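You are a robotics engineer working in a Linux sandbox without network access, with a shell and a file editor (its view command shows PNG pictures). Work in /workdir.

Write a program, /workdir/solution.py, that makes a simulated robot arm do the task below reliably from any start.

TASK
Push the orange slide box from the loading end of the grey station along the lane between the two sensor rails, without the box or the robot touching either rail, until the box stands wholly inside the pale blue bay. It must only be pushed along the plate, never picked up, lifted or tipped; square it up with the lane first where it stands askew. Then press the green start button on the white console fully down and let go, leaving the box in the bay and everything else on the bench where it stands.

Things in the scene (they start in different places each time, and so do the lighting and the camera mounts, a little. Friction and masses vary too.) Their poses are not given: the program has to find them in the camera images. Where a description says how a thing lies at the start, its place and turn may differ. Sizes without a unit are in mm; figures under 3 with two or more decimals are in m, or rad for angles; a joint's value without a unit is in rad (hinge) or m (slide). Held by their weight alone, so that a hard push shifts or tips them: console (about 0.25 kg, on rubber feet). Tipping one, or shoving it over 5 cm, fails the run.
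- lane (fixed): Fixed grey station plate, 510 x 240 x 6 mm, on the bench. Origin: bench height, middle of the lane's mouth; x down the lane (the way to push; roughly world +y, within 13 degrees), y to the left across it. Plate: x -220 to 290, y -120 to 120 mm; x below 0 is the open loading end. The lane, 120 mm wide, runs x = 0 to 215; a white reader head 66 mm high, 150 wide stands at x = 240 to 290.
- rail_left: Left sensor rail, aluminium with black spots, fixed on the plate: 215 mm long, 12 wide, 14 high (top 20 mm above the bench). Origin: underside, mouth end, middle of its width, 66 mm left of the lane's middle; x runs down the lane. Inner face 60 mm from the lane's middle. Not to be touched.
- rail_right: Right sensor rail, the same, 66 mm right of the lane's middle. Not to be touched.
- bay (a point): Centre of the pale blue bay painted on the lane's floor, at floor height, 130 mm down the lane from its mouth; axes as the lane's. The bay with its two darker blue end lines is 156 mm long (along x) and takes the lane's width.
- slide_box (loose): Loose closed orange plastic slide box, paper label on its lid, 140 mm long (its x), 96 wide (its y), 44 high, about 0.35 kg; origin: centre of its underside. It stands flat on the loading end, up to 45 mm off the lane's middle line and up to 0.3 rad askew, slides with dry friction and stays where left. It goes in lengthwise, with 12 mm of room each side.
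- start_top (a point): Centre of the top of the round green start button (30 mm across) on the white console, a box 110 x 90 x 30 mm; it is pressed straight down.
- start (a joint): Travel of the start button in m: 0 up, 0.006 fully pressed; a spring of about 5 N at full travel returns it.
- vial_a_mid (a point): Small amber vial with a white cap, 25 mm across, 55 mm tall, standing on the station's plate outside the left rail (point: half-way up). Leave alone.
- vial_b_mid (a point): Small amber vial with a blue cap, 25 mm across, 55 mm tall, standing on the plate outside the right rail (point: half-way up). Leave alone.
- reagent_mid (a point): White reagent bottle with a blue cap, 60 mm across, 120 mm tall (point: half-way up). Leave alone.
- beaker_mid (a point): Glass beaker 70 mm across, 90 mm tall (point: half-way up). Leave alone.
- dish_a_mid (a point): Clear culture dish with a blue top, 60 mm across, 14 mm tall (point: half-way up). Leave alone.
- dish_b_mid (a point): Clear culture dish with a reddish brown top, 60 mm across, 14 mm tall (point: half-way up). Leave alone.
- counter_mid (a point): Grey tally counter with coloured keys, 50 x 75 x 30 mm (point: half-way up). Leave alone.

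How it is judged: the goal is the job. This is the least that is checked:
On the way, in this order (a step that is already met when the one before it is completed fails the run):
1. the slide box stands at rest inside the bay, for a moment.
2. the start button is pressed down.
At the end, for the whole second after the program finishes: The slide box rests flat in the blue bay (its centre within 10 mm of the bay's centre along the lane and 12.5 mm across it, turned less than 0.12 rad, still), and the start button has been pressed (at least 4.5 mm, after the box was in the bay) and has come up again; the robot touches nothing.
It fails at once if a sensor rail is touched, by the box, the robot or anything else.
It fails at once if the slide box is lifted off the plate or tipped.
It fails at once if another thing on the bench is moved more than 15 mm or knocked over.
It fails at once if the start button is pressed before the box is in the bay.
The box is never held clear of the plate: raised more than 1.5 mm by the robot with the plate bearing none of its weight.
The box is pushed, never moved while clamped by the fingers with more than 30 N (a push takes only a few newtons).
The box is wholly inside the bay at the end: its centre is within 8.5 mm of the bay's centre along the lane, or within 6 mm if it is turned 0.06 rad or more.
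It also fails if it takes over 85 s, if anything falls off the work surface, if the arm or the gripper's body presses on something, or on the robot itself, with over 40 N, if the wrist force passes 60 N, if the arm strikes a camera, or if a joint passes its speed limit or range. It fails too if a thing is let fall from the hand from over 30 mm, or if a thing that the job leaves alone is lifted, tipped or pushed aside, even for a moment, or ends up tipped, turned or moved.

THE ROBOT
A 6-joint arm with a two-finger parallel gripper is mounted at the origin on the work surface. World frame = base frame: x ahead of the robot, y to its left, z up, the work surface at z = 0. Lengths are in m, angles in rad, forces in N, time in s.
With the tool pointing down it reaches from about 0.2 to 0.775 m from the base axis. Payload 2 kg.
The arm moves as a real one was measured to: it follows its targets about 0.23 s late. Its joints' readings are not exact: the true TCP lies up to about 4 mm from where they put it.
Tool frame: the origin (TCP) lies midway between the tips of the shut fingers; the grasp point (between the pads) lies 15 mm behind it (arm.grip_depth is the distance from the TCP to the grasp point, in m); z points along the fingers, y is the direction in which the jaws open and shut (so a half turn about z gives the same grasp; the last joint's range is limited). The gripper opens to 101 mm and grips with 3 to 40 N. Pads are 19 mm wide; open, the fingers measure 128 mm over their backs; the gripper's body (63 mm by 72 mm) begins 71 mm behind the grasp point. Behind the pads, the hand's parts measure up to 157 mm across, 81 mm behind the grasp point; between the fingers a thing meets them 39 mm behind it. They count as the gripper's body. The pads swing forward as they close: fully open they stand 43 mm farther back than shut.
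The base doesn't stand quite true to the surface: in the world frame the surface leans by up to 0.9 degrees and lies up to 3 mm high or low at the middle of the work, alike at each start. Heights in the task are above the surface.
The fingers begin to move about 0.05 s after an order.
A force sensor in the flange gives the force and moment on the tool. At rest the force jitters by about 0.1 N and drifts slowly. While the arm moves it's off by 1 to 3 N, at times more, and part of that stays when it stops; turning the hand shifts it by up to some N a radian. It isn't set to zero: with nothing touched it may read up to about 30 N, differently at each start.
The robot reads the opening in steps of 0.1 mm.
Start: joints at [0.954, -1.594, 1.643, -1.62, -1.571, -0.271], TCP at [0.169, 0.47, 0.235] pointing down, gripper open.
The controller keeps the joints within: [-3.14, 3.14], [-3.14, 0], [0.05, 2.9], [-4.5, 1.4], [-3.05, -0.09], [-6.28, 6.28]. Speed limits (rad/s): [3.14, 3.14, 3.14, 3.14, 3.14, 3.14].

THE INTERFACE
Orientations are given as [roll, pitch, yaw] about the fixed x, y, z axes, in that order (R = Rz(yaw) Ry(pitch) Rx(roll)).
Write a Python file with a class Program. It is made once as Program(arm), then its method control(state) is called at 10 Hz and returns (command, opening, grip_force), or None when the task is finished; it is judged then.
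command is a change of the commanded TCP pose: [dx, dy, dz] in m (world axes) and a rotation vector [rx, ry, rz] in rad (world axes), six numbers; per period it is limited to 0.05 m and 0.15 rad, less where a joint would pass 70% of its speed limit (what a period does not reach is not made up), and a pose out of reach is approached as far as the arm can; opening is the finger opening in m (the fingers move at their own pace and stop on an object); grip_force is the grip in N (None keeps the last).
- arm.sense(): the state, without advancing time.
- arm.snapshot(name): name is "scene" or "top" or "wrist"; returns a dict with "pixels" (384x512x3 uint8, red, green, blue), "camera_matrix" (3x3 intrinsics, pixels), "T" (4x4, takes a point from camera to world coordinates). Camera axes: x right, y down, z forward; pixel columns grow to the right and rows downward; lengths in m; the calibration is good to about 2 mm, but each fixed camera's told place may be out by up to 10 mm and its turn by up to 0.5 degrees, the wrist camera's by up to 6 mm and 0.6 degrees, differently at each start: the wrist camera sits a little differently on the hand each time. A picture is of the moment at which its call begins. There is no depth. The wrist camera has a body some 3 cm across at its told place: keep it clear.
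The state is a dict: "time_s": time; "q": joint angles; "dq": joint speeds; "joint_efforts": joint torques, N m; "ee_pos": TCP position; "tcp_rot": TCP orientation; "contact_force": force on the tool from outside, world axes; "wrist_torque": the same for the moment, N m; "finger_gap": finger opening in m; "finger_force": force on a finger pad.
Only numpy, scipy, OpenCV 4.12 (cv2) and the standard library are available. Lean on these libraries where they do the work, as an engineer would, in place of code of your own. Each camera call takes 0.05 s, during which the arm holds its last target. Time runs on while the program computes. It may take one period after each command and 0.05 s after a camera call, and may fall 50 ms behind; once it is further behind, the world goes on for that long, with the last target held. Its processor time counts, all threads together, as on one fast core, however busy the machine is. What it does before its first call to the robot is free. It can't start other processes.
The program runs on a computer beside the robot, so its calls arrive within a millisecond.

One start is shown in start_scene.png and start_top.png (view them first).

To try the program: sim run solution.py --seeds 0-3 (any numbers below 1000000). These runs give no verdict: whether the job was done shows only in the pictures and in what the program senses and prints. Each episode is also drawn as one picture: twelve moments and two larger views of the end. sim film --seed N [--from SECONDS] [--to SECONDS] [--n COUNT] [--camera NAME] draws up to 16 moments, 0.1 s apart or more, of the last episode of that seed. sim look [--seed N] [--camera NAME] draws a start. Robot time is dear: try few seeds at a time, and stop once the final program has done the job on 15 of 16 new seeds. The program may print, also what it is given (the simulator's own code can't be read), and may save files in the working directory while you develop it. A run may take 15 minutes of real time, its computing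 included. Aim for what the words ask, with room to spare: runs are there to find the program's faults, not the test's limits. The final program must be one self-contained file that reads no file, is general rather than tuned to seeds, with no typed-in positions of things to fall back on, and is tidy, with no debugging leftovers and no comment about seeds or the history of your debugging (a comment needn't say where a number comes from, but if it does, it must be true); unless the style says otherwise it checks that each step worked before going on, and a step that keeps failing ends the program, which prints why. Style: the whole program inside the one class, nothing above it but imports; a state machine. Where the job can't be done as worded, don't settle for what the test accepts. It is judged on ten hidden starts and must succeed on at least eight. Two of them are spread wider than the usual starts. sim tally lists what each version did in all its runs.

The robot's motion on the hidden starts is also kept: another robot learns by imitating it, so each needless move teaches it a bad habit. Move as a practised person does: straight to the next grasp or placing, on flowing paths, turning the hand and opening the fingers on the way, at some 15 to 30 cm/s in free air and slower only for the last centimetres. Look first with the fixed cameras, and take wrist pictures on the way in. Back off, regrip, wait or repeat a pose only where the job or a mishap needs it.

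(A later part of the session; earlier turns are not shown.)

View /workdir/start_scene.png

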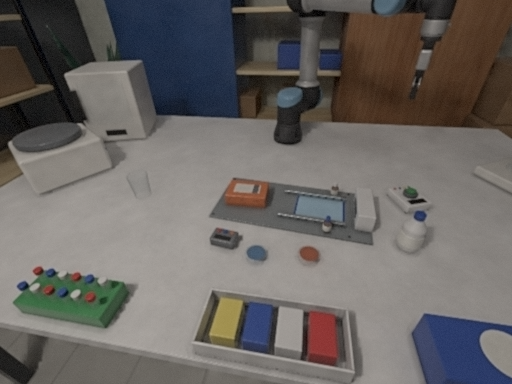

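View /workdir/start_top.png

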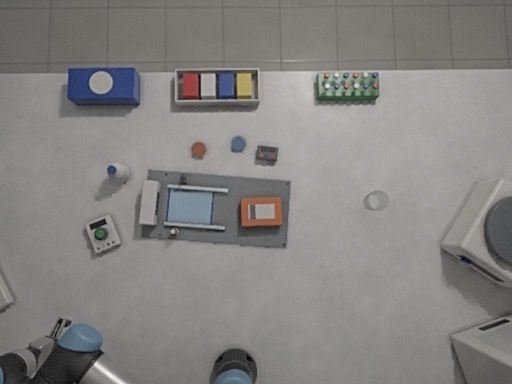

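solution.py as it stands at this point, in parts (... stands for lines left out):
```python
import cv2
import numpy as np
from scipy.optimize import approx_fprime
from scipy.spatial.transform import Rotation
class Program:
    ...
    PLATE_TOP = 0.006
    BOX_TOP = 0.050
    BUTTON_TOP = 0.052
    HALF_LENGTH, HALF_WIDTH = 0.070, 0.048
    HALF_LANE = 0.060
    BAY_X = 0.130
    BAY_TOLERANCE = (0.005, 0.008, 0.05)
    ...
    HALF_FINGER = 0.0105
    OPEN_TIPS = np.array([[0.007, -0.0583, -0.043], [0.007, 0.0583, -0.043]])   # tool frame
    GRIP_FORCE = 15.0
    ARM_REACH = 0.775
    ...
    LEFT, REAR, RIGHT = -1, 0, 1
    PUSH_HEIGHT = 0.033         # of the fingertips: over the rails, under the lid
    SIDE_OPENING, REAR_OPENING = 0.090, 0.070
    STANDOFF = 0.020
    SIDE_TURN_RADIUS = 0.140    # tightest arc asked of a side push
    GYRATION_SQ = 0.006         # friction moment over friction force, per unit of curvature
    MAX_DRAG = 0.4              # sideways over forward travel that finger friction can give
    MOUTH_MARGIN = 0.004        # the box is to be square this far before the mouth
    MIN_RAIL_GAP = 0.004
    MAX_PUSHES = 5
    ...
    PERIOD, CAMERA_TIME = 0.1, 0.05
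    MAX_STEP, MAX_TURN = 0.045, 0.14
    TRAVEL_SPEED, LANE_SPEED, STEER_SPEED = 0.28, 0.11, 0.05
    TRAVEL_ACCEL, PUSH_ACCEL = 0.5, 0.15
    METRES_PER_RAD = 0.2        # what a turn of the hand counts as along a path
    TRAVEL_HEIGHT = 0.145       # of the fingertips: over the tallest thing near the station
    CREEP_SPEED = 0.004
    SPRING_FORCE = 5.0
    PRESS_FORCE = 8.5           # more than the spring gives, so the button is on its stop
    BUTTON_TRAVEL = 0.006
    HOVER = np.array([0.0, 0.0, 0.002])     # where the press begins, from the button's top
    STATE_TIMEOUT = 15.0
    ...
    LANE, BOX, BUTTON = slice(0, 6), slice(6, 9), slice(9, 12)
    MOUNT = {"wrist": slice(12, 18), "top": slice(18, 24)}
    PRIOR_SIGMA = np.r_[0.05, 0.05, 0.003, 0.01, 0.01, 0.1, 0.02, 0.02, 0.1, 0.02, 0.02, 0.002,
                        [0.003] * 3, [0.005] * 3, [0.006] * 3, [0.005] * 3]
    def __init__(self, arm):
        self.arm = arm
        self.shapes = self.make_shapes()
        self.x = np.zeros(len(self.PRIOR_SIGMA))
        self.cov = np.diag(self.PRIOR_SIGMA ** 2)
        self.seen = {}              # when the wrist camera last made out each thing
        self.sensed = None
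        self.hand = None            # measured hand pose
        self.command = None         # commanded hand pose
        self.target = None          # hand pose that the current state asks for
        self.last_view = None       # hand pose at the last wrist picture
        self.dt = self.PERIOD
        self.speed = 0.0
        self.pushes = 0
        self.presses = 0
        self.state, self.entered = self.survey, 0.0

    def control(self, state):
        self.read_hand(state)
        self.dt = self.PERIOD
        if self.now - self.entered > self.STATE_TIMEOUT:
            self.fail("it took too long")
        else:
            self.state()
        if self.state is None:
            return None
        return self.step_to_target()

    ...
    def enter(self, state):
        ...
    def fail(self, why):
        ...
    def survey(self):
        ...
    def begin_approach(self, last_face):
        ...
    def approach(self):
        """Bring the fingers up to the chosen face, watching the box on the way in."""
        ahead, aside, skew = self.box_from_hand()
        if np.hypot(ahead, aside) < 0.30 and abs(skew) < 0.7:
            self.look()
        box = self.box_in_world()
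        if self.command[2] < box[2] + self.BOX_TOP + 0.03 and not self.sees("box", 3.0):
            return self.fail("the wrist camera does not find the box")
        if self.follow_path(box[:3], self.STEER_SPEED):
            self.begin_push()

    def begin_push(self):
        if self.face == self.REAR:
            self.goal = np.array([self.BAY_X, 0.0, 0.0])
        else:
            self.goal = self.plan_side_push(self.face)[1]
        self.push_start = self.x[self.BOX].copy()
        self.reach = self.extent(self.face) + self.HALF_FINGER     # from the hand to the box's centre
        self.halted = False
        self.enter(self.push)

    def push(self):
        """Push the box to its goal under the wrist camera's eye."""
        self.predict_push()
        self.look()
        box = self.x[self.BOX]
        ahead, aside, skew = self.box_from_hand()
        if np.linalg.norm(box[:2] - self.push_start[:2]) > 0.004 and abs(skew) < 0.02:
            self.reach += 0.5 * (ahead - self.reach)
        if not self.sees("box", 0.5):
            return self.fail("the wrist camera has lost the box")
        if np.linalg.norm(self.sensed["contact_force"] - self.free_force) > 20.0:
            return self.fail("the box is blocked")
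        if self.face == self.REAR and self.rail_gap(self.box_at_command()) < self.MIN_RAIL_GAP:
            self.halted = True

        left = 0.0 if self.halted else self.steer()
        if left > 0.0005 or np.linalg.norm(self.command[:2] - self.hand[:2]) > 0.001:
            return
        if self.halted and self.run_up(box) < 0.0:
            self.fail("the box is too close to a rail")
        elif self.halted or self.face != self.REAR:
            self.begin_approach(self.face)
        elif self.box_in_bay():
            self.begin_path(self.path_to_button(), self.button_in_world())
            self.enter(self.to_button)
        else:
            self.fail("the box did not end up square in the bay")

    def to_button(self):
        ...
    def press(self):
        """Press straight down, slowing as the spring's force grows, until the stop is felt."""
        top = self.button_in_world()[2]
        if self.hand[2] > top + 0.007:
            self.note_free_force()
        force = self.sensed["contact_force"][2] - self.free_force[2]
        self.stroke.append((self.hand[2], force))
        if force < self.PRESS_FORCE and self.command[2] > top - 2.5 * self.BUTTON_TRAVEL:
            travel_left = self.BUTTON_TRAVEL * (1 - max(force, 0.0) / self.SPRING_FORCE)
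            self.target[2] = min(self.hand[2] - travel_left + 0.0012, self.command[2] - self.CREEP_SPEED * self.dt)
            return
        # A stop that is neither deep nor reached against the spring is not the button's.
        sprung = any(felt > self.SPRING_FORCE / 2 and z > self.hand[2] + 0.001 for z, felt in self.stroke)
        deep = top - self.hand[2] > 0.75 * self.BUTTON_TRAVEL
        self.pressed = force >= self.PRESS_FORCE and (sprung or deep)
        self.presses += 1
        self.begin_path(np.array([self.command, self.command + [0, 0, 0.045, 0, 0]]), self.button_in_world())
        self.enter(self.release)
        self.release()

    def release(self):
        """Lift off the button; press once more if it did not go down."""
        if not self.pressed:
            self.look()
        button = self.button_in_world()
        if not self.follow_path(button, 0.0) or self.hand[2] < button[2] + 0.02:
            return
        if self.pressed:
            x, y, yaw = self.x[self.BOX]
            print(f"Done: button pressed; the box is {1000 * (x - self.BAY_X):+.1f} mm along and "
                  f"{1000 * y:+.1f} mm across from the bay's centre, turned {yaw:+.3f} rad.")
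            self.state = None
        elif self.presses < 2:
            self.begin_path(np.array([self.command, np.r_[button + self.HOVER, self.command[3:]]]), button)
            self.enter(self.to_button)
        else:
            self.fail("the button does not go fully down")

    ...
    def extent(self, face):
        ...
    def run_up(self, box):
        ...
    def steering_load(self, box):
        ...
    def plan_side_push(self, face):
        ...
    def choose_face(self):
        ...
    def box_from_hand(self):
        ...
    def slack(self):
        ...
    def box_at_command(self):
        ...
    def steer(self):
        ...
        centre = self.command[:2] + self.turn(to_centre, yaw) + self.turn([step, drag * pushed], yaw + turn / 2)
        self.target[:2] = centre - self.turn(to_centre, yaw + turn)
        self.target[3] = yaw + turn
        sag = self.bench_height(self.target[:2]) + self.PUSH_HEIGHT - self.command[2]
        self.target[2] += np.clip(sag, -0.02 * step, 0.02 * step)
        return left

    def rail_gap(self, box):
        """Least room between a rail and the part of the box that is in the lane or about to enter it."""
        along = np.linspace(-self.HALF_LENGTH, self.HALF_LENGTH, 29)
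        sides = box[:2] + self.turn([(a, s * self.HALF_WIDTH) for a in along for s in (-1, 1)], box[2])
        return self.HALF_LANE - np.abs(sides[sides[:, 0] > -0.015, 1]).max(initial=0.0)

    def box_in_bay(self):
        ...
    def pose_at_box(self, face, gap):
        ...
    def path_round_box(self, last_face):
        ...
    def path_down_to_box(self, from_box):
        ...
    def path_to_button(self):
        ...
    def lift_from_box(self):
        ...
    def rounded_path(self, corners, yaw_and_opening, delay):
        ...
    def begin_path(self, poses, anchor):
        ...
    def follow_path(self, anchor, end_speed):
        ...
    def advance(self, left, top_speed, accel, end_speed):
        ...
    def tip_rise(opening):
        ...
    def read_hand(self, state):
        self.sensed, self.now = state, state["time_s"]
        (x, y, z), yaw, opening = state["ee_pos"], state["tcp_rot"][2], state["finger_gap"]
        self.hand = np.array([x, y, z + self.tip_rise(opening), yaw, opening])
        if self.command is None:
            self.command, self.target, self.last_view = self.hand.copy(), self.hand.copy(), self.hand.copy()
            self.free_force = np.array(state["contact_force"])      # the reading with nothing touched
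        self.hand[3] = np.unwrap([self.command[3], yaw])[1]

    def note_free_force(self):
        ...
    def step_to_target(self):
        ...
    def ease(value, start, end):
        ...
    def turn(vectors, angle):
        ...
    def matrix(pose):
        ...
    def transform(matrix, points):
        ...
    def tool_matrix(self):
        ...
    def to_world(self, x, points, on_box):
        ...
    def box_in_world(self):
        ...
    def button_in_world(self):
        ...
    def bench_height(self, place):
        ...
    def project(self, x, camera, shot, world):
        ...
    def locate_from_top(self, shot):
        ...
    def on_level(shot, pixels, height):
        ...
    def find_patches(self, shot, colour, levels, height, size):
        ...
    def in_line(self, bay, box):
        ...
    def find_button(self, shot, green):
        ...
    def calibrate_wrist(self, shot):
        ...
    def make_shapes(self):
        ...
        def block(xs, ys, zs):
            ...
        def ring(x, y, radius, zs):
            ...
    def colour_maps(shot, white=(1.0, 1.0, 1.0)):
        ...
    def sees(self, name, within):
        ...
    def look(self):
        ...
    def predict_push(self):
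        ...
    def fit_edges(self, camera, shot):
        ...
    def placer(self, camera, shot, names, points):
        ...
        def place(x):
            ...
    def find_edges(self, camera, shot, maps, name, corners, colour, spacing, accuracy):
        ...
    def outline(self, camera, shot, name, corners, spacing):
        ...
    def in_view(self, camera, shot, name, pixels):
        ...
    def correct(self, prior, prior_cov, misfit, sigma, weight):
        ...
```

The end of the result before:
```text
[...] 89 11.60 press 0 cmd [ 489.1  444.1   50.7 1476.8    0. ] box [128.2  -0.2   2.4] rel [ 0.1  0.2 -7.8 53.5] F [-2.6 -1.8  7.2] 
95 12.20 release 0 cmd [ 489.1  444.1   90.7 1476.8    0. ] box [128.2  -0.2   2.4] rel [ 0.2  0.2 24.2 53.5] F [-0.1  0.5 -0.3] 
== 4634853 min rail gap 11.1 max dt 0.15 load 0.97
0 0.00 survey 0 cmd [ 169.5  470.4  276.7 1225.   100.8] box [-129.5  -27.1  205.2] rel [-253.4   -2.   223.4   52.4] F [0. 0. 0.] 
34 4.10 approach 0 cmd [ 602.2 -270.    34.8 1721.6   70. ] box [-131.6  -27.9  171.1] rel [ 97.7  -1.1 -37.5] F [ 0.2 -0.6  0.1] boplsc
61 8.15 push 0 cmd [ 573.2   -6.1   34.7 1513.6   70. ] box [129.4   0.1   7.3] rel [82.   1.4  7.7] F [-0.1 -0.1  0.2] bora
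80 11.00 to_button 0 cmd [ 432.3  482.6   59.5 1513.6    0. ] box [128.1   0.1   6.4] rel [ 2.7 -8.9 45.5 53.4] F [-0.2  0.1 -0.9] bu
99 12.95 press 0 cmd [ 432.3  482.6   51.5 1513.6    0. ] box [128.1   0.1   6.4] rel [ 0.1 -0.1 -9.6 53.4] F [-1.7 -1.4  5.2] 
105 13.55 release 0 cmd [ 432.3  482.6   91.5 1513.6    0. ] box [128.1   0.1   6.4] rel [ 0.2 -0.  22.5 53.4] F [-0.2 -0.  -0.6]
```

```bash
cd /workdir; python3 - <<'E'
s=open('solution.py').read()
def R(a,b):
    global s
    assert a in s,a
    s=s.replace(a,b)
R("0.0148,","0.0149,");R("top - 2.5 * self.BUTTON_TRAVEL","top - 3 * self.BUTTON_TRAVEL")
a=s.index("        self.sensed = None");b=s.index("        self.state, self.entered = self.survey")
s=s[:a]+'''        self.last_view = None       # hand pose at the last wrist picture

        self.sensed, self.now, self.dt = None, 0.0, self.PERIOD
        self.hand = None            # measured hand pose
        self.command = None         # commanded hand pose
        self.target = None          # hand pose that the current state asks for
        self.free_force = None      # force reading with nothing touched

        self.path = self.stations = self.anchor = self.shift = None
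        self.travelled = self.speed = 0.0

        self.face = self.goal = self.push_start = None
        self.reach = None           # from the hand to the box's centre, when they touch
        self.pushes, self.halted, self.least_gap = 0, False, self.HALF_LANE
        self.presses, self.pressed = 0, False
        self.stroke = []            # heights and forces of the current press

'''+s[b:]
R("     # from the hand to the box's centre\n","\n");R("      # the reading with nothing touched","")
R("        ahead, aside, skew = self.box_from_hand()\n        if np.linalg.norm(box","        self.least_gap = min(self.least_gap, self.rail_gap(box, 0.0))\n        ahead, _, skew = self.box_from_hand()\n        if np.linalg.norm(box")
R("self.rail_gap(self.box_at_command())","self.rail_gap(self.box_at_command(), 0.015)")
R("def rail_gap(self, box):","def rail_gap(self, box, lookahead):");R("> -0.015, 1]","> -lookahead, 1]")
R("that is in the lane or about to enter it","in the lane or within lookahead of it")
R('''turned {yaw:+.3f} rad.")''','''turned {yaw:+.3f} rad; "
                  f"it kept {1000 * self.least_gap:.1f} mm from the rails.")''')
open('solution.py','w').write(s)
E
sed -n 1,290p solution.py; awk 'length>120' solution.py; sim run solution.py --seeds 1000-1003
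```

```text
import cv2
import numpy as np
from scipy.optimize import approx_fprime
from scipy.spatial.transform import Rotation


class Program:
    """Pushes the slide box down the lane into the bay, then presses the start button.

    The box is never gripped. The edges of the two parted fingers bear on one of its
    faces, so that it moves and turns with the hand. A box too far out of line to be
    steered from behind is first pushed from the side.

    States: survey -> approach -> push (-> approach -> push) -> to_button -> press -> release

    One Kalman filter holds the poses of the lane, the box and the button and the errors
    of the camera mounts. It is fed with the edges of these things, found in the pictures.

    A hand pose is (x, y, height of the fingertips, yaw, opening), in the world frame.
    A box pose is (x, y, yaw), in the lane's frame.
    """

    # The station, in the lane's frame.
    PLATE_TOP = 0.006
    BOX_TOP = 0.050
    BUTTON_TOP = 0.052
    HALF_LENGTH, HALF_WIDTH = 0.070, 0.048
    HALF_LANE = 0.060
    BAY_X = 0.130
    BAY_TOLERANCE = (0.005, 0.008, 0.05)

    # The hand.
    HALF_FINGER = 0.0105
    OPEN_TIPS = np.array([[0.007, -0.0583, -0.043], [0.007, 0.0583, -0.043]])   # tool frame
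    GRIP_FORCE = 15.0
    ARM_REACH = 0.775

    # Pushing. A face is named by the quarter turns from the box's x axis to the push on it.
    LEFT, REAR, RIGHT = -1, 0, 1
    PUSH_HEIGHT = 0.033         # of the fingertips: over the rails, under the lid
    SIDE_OPENING, REAR_OPENING = 0.090, 0.070
    STANDOFF = 0.020
    SIDE_TURN_RADIUS = 0.140    # tightest arc asked of a side push
    GYRATION_SQ = 0.006         # friction moment over friction force, per unit of curvature
    MAX_DRAG = 0.4              # sideways over forward travel that finger friction can give
    MOUTH_MARGIN = 0.004        # the box is to be square this far before the mouth
    MIN_RAIL_GAP = 0.004
    MAX_PUSHES = 5

    # Moving and pressing.
    PERIOD, CAMERA_TIME = 0.1, 0.05
    MAX_STEP, MAX_TURN = 0.045, 0.14
    TRAVEL_SPEED, LANE_SPEED, STEER_SPEED = 0.28, 0.11, 0.05
    TRAVEL_ACCEL, PUSH_ACCEL = 0.5, 0.15
    METRES_PER_RAD = 0.2        # what a turn of the hand counts as along a path
    TRAVEL_HEIGHT = 0.145       # of the fingertips: over the tallest thing near the station
    CREEP_SPEED = 0.004
    SPRING_FORCE = 5.0
    PRESS_FORCE = 8.5           # more than the spring gives, so the button is on its stop
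    BUTTON_TRAVEL = 0.006
    HOVER = np.array([0.0, 0.0, 0.002])     # where the press begins, from the button's top
    STATE_TIMEOUT = 15.0

    # The filter's state. A rigid pose is (x, y, z, lean about x, lean about y, yaw).
    LANE, BOX, BUTTON = slice(0, 6), slice(6, 9), slice(9, 12)
    MOUNT = {"wrist": slice(12, 18), "top": slice(18, 24)}
    PRIOR_SIGMA = np.r_[0.05, 0.05, 0.003, 0.01, 0.01, 0.1, 0.02, 0.02, 0.1, 0.02, 0.02, 0.002,
                        [0.003] * 3, [0.005] * 3, [0.006] * 3, [0.005] * 3]

    def __init__(self, arm):
        self.arm = arm
        self.shapes = self.make_shapes()
        self.x = np.zeros(len(self.PRIOR_SIGMA))
        self.cov = np.diag(self.PRIOR_SIGMA ** 2)
        self.seen = {}              # when the wrist camera last made out each thing
        self.last_view = None       # hand pose at the last wrist picture

        self.sensed, self.now, self.dt = None, 0.0, self.PERIOD
        self.hand = None            # measured hand pose
        self.command = None         # commanded hand pose
        self.target = None          # hand pose that the current state asks for
        self.free_force = None      # force reading with nothing touched

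        self.path = self.stations = self.anchor = self.shift = None
        self.travelled = self.speed = 0.0

        self.face = self.goal = self.push_start = None
        self.reach = None           # from the hand to the box's centre, when they touch
        self.pushes, self.halted, self.least_gap = 0, False, self.HALF_LANE
        self.presses, self.pressed = 0, False
        self.stroke = []            # heights and forces of the current press

        self.state, self.entered = self.survey, 0.0

    def control(self, state):
        self.read_hand(state)
        self.dt = self.PERIOD
        if self.now - self.entered > self.STATE_TIMEOUT:
            self.fail("it took too long")
        else:
            self.state()
        if self.state is None:
            return None
        return self.step_to_target()

    # ------------------------------------------------------------------ states

    def enter(self, state):
        self.state, self.entered = state, self.now

    def fail(self, why):
        print(f"Stopped in state '{self.state.__name__}': {why}.")
        self.state = None

    def survey(self):
        """Find everything from above, and the wrist camera's place from the fingertips."""
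        problem = self.locate_from_top(self.arm.snapshot("top"))
        if problem is None:
            self.calibrate_wrist(self.arm.snapshot("wrist"))
            self.begin_approach(None)
        elif self.now - self.entered > 1.0:
            self.fail(problem)

    def begin_approach(self, last_face):
        self.pushes += 1
        if self.pushes > self.MAX_PUSHES:
            return self.fail("the box does not follow the pushes")
        self.face = self.choose_face()
        if last_face is not None and abs(self.face - last_face) == 1:
            path = self.path_round_box(last_face)
        else:
            path = self.path_down_to_box(last_face is not None)
        self.begin_path(path, self.box_in_world()[:3])
        self.enter(self.approach)

    def approach(self):
        """Bring the fingers up to the chosen face, watching the box on the way in."""
        ahead, aside, skew = self.box_from_hand()
        if np.hypot(ahead, aside) < 0.30 and abs(skew) < 0.7:
            self.look()
        box = self.box_in_world()
        if self.command[2] < box[2] + self.BOX_TOP + 0.03 and not self.sees("box", 3.0):
            return self.fail("the wrist camera does not find the box")
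        if self.follow_path(box[:3], self.STEER_SPEED):
            self.begin_push()

    def begin_push(self):
        if self.face == self.REAR:
            self.goal = np.array([self.BAY_X, 0.0, 0.0])
        else:
            self.goal = self.plan_side_push(self.face)[1]
        self.push_start = self.x[self.BOX].copy()
        self.reach = self.extent(self.face) + self.HALF_FINGER
        self.halted = False
        self.enter(self.push)

    def push(self):
        """Push the box to its goal under the wrist camera's eye."""
        self.predict_push()
        self.look()
        box = self.x[self.BOX]
        self.least_gap = min(self.least_gap, self.rail_gap(box, 0.0))
        ahead, _, skew = self.box_from_hand()
        if np.linalg.norm(box[:2] - self.push_start[:2]) > 0.004 and abs(skew) < 0.02:
            self.reach += 0.5 * (ahead - self.reach)
        if not self.sees("box", 0.5):
            return self.fail("the wrist camera has lost the box")
        if np.linalg.norm(self.sensed["contact_force"] - self.free_force) > 20.0:
            return self.fail("the box is blocked")
        if self.face == self.REAR and self.rail_gap(self.box_at_command(), 0.015) < self.MIN_RAIL_GAP:
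            self.halted = True

        left = 0.0 if self.halted else self.steer()
        if left > 0.0005 or np.linalg.norm(self.command[:2] - self.hand[:2]) > 0.001:
            return
        if self.halted and self.run_up(box) < 0.0:
            self.fail("the box is too close to a rail")
        elif self.halted or self.face != self.REAR:
            self.begin_approach(self.face)
        elif self.box_in_bay():
            self.begin_path(self.path_to_button(), self.button_in_world())
            self.enter(self.to_button)
        else:
            self.fail("the box did not end up square in the bay")

    def to_button(self):
        """Fly to the button, checking the box once more in passing over it."""
        self.look()
        if not self.follow_path(self.button_in_world(), 0.01):
            return
        if not self.box_in_bay():
            self.fail("the box is not in the bay")
        elif not self.sees("button", 3.0):
            self.fail("the wrist camera does not find the button")
        else:
            self.stroke = []
            self.enter(self.press)

    def press(self):
        """Press straight down, slowing as the spring's force grows, until the stop is felt."""
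        top = self.button_in_world()[2]
        if self.hand[2] > top + 0.007:
            self.note_free_force()
        force = self.sensed["contact_force"][2] - self.free_force[2]
        self.stroke.append((self.hand[2], force))
        if force < self.PRESS_FORCE and self.command[2] > top - 3 * self.BUTTON_TRAVEL:
            travel_left = self.BUTTON_TRAVEL * (1 - max(force, 0.0) / self.SPRING_FORCE)
            self.target[2] = min(self.hand[2] - travel_left + 0.0012, self.command[2] - self.CREEP_SPEED * self.dt)
            return
        # A stop that is neither deep nor reached against the spring is not the button's.
        sprung = any(felt > self.SPRING_FORCE / 2 and z > self.hand[2] + 0.001 for z, felt in self.stroke)
        deep = top - self.hand[2] > 0.75 * self.BUTTON_TRAVEL
        self.pressed = force >= self.PRESS_FORCE and (sprung or deep)
        self.presses += 1
        self.begin_path(np.array([self.command, self.command + [0, 0, 0.045, 0, 0]]), self.button_in_world())
        self.enter(self.release)
        self.release()

    def release(self):
        """Lift off the button; press once more if it did not go down."""
        if not self.pressed:
            self.look()
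        button = self.button_in_world()
        if not self.follow_path(button, 0.0) or self.hand[2] < button[2] + 0.02:
            return
        if self.pressed:
            x, y, yaw = self.x[self.BOX]
            print(f"Done: button pressed; the box is {1000 * (x - self.BAY_X):+.1f} mm along and "
                  f"{1000 * y:+.1f} mm across from the bay's centre, turned {yaw:+.3f} rad; "
                  f"it kept {1000 * self.least_gap:.1f} mm from the rails.")
            self.state = None
        elif self.presses < 2:
            self.begin_path(np.array([self.command, np.r_[button + self.HOVER, self.command[3:]]]), button)
            self.enter(self.to_button)
        else:
            self.fail("the button does not go fully down")

    # ----------------------------------------------------------------- pushing

    def extent(self, face):
        """How far the box reaches from its centre towards a hand at this face or between faces."""
        angle = face * np.pi / 2
        return self.HALF_LENGTH * abs(np.cos(angle)) + self.HALF_WIDTH * abs(np.sin(angle))

    def run_up(self, box):
        """Forward travel left in which to square the box up."""
        return -box[0] - self.HALF_LENGTH - self.MOUTH_MARGIN

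    def steering_load(self, box):
        """Share of the fingers' leverage or friction needed to square the box up from behind."""
        run = max(self.run_up(box), 0.020)
        curvature, drag = -box[2] / run, -box[1] / run - box[2] / 2
        lever = self.GYRATION_SQ * curvature + self.HALF_LENGTH * drag
        return np.hypot(lever / (self.REAR_OPENING / 2), drag / self.MAX_DRAG)

    def plan_side_push(self, face):
        """The steering load and box pose left by the best push on this side."""
        x, y, yaw = self.x[self.BOX]
        ends = []
        for length in np.arange(0.003, 0.090, 0.0005):
            turn = -np.sign(yaw) * min(abs(yaw), length / self.SIDE_TURN_RADIUS)
            dx, dy = self.turn([length, 0.0], yaw + turn / 2 + face * np.pi / 2)
            ends.append(np.array([x + dx, y + dy, yaw + turn]))
        best = min(ends, key=self.steering_load)
        return self.steering_load(best), best

    def choose_face(self):
        """Push from behind, unless that asks too much of the fingers and a side push would help."""
        load_after, side = min((self.plan_side_push(face)[0], face) for face in (self.LEFT, self.RIGHT))
        return self.REAR if self.steering_load(self.x[self.BOX]) < np.clip(load_after + 0.35, 1.0, 1.4) else side

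    def box_from_hand(self):
        """The box's centre ahead of and beside the hand, and its face's angle to the fingers."""
        box = self.box_in_world()
        ahead, aside = self.turn(box[:2] - self.hand[:2], -self.hand[3])
        return ahead, aside, box[3] + self.face * np.pi / 2 - self.hand[3]

    def slack(self):
        """Distance from the fingers, at the commanded pose, to the box's face."""
        ahead = self.turn(self.box_in_world()[:2] - self.command[:2], -self.command[3])[0]
        return max(ahead - self.reach, 0.0)

    def box_at_command(self):
        """The box pose to expect once the arm has caught up with its command."""
        if self.slack() > 0.0:
            return self.x[self.BOX].copy()
        centre = self.command[:2] + self.turn([self.reach, self.box_from_hand()[1]], self.command[3])
        lane_yaw = self.x[self.LANE][5]
        shift = self.turn(centre - self.box_in_world()[:2], -lane_yaw)
        return np.r_[self.x[self.BOX][:2] + shift, self.command[3] - self.face * np.pi / 2 - lane_yaw]
seed 1000: ran (16.55 s)
  peaks (forces smoothed over 0.04 s; joint_speed as a share of its limit): {'wrist_N': 11.56, 'joint_speed': 0.49}
  printed:
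    Done: button pressed; the box is -1.0 mm along and +0.0 mm across from the bay's centre, turned +0.004 rad; it kept 11.0 mm from the rails.
seed 1001: ran (17.65 s)
  peaks (forces smoothed over 0.04 s; joint_speed as a share of its limit): {'wrist_N': 13.36, 'joint_speed': 0.47}
  printed:
    Done: button pressed; the box is -1.6 mm along and -0.1 mm across from the bay's centre, turned -0.001 rad; it kept 11.6 mm from the rails.
seed 1002: ran (14.17 s, 0.07 s of it while the program computed)
  peaks (forces smoothed over 0.04 s; joint_speed as a share of its limit): {'wrist_N': 12.89, 'joint_speed': 0.28}
  printed:
    Done: button pressed; the box is -2.4 mm along and -0.1 mm across from the bay's centre, turned +0.002 rad; it kept 10.7 mm from the rails.
seed 1003: ran (16.1 s)
  peaks (forces smoothed over 0.04 s; joint_speed as a share of its limit): {'wrist_N': 12.58, 'joint_speed': 0.46}
  printed:
    Done: button pressed; the box is -0.7 mm along and +0.7 mm across from the bay's centre, turned +0.008 rad; it kept 11.0 mm from the rails.
seed 1000 drawn, picture: /workdir/pics/film_19_1000.png
seed 1001 drawn, picture: /workdir/pics/film_19_1001.png
seed 1002 drawn, picture: /workdir/pics/film_19_1002.png
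seed 1003 drawn, picture: /workdir/pics/film_19_1003.png
4 run
```

```bash
cd /workdir; sim run solution.py --seeds 1004-1009 | grep -v drawn | tee a.txt; grep -q Stopped a.txt || sim run solution.py --seeds 1010-1015 | grep -v drawn
python3 -c "
import cv2,glob,numpy as np
f=sorted(glob.glob('pics/film_*_10??.png'),key=lambda s:s[-8:]);print(len(f))
a=[cv2.imread(x)[675:] for x in f]
a=[cv2.putText(np.hstack([cv2.resize(x[50:400,130:470],(200,240)),x[115:355,640:1080]]),n[-8:-4],(5,20),0,.6,(0,255,255),2) for x,n in zip(a,f)];a+=[a[0]*0]*(-len(a)%3)
cv2.imwrite('v.png',np.vstack([np.hstack(a[i:i+3]) for i in range(0,len(a),3)]))"; sim tally
```

View /workdir/v.png

```text
seed 1004: ran (16.8 s)
  peaks (forces smoothed over 0.04 s; joint_speed as a share of its limit): {'wrist_N': 11.87, 'joint_speed': 0.48}
  printed:
    Done: button pressed; the box is -1.6 mm along and -0.4 mm across from the bay's centre, turned -0.002 rad; it kept 11.2 mm from the rails.
seed 1005: ran (16.7 s)
  peaks (forces smoothed over 0.04 s; joint_speed as a share of its limit): {'wrist_N': 12.11, 'joint_speed': 0.48}
  printed:
    Done: button pressed; the box is -1.9 mm along and +0.4 mm across from the bay's centre, turned +0.003 rad; it kept 9.7 mm from the rails.
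seed 1006: ran (17.2 s, 0.05 s of it while the program computed)
  peaks (forces smoothed over 0.04 s; joint_speed as a share of its limit): {'wrist_N': 13.99, 'joint_speed': 0.46}
  printed:
    Done: button pressed; the box is -1.3 mm along and -0.1 mm across from the bay's centre, turned +0.003 rad; it kept 11.3 mm from the rails.
seed 1007: ran (16.02 s, 0.12 s of it while the program computed)
  peaks (forces smoothed over 0.04 s; joint_speed as a share of its limit): {'wrist_N': 14.57, 'joint_speed': 0.51}
  printed:
    Done: button pressed; the box is -0.1 mm along and -0.1 mm across from the bay's centre, turned +0.004 rad; it kept 9.8 mm from the rails.
seed 1008: ran (17.05 s)
  peaks (forces smoothed over 0.04 s; joint_speed as a share of its limit): {'wrist_N': 13.15, 'joint_speed': 0.45}
  printed:
    Done: button pressed; the box is -1.7 mm along and +0.3 mm across from the bay's centre, turned +0.003 rad; it kept 9.8 mm from the rails.
seed 1009: ran (14.2 s)
  peaks (forces smoothed over 0.04 s; joint_speed as a share of its limit): {'wrist_N': 11.51, 'joint_speed': 0.28}
  printed:
    Done: button pressed; the box is -1.3 mm along and -0.5 mm across from the bay's centre, turned +0.000 rad; it kept 10.9 mm from the rails.
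6 run
seed 1010: ran (16.18 s, 0.08 s of it while the program computed)
  peaks (forces smoothed over 0.04 s; joint_speed as a share of its limit): {'wrist_N': 10.86, 'joint_speed': 0.48}
  printed:
    Done: button pressed; the box is -2.6 mm along and -0.0 mm across from the bay's centre, turned +0.003 rad; it kept 11.4 mm from the rails.
seed 1011: ran (13.91 s, 0.06 s of it while the program computed)
  peaks (forces smoothed over 0.04 s; joint_speed as a share of its limit): {'wrist_N': 12.93, 'joint_speed': 0.3}
  printed:
    Done: button pressed; the box is -1.8 mm along and -0.2 mm across from the bay's centre, turned +0.005 rad; it kept 10.9 mm from the rails.
seed 1012: ran (14.57 s, 0.07 s of it while the program computed)
  peaks (forces smoothed over 0.04 s; joint_speed as a share of its limit): {'wrist_N': 15.19, 'joint_speed': 0.28}
  printed:
    Done: button pressed; the box is -1.7 mm along and -0.3 mm across from the bay's centre, turned +0.001 rad; it kept 11.1 mm from the rails.
seed 1013: ran (16.8 s)
  peaks (forces smoothed over 0.04 s; joint_speed as a share of its limit): {'wrist_N': 13.15, 'joint_speed': 0.48}
  printed:
    Done: button pressed; the box is -0.9 mm along and -0.2 mm across from the bay's centre, turned +0.000 rad; it kept 10.5 mm from the rails.
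seed 1014: ran (16.8 s)
  peaks (forces smoothed over 0.04 s; joint_speed as a share of its limit): {'wrist_N': 14.33, 'joint_speed': 0.51}
  printed:
    Done: button pressed; the box is -2.0 mm along and -0.3 mm across from the bay's centre, turned -0.001 rad; it kept 11.1 mm from the rails.
seed 1015: ran (17.8 s)
  peaks (forces smoothed over 0.04 s; joint_speed as a share of its limit): {'wrist_N': 13.38, 'joint_speed': 0.46}
  printed:
    Done: button pressed; the box is -1.3 mm along and -0.4 mm across from the bay's centre, turned -0.003 rad; it kept 10.9 mm from the rails.
6 run
16
version 1, grab.py: 2 runs, on seeds 0-1; peak wrist force 0 N, highest fall 0 mm, largest shift of a thing to be left alone 0 mm
version 2, explore.py: 1 runs, on seeds 0; peak wrist force 34 N, highest fall 0 mm, largest shift of a thing to be left alone 0 mm
version 3, dev.py: 1 runs, on seeds 0; peak wrist force 20 N, highest fall 0 mm, largest shift of a thing to be left alone 0 mm
version 4, dev.py: 4 runs, on seeds 6,60,65,106; peak wrist force 45 N, highest fall 0 mm, largest shift of a thing to be left alone 0 mm
version 5, dev.py: 3 runs, on seeds 60,65,94; peak wrist force 14 N, highest fall 0 mm, largest shift of a thing to be left alone 0 mm
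version 6, fault.py: 1 runs, on seeds 0; peak wrist force 13 N, highest fall 0 mm, largest shift of a thing to be left alone 0 mm
version 7, f2.py: 1 runs, on seeds 0; peak wrist force 14 N, highest fall 0 mm, largest shift of a thing to be left alone 0 mm
version 8, dev.py: 2 runs, on seeds 25,159; peak wrist force 13 N, highest fall 0 mm, largest shift of a thing to be left alone 0 mm
version 9, solution.py as it stands: 16 runs, on seeds 1000-1015; peak wrist force 15 N, highest fall 0 mm, largest shift of a thing to be left alone 0 mm
```

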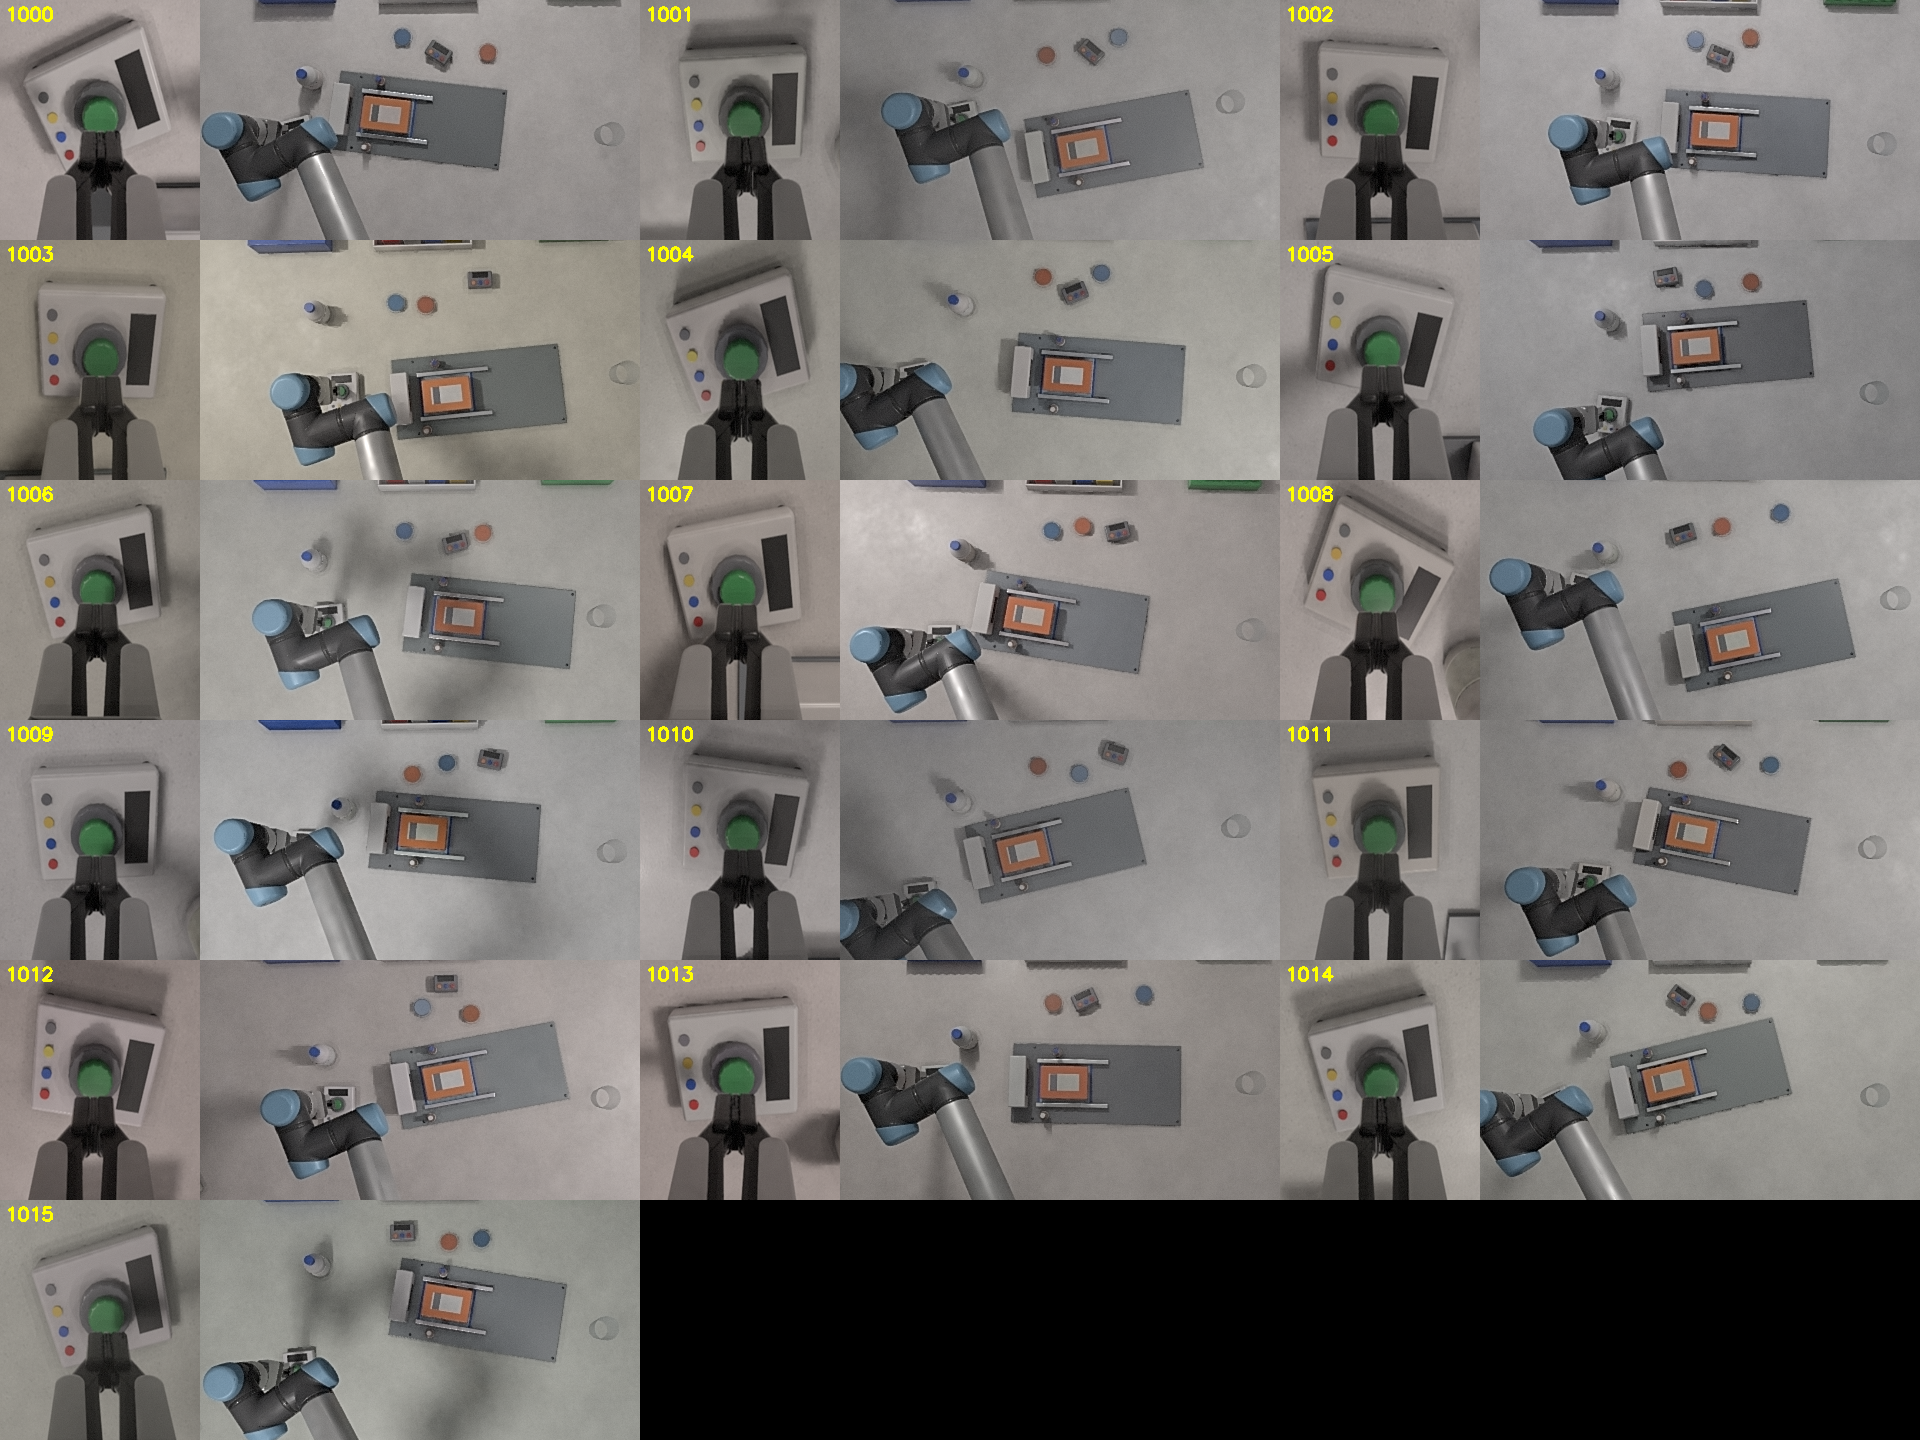

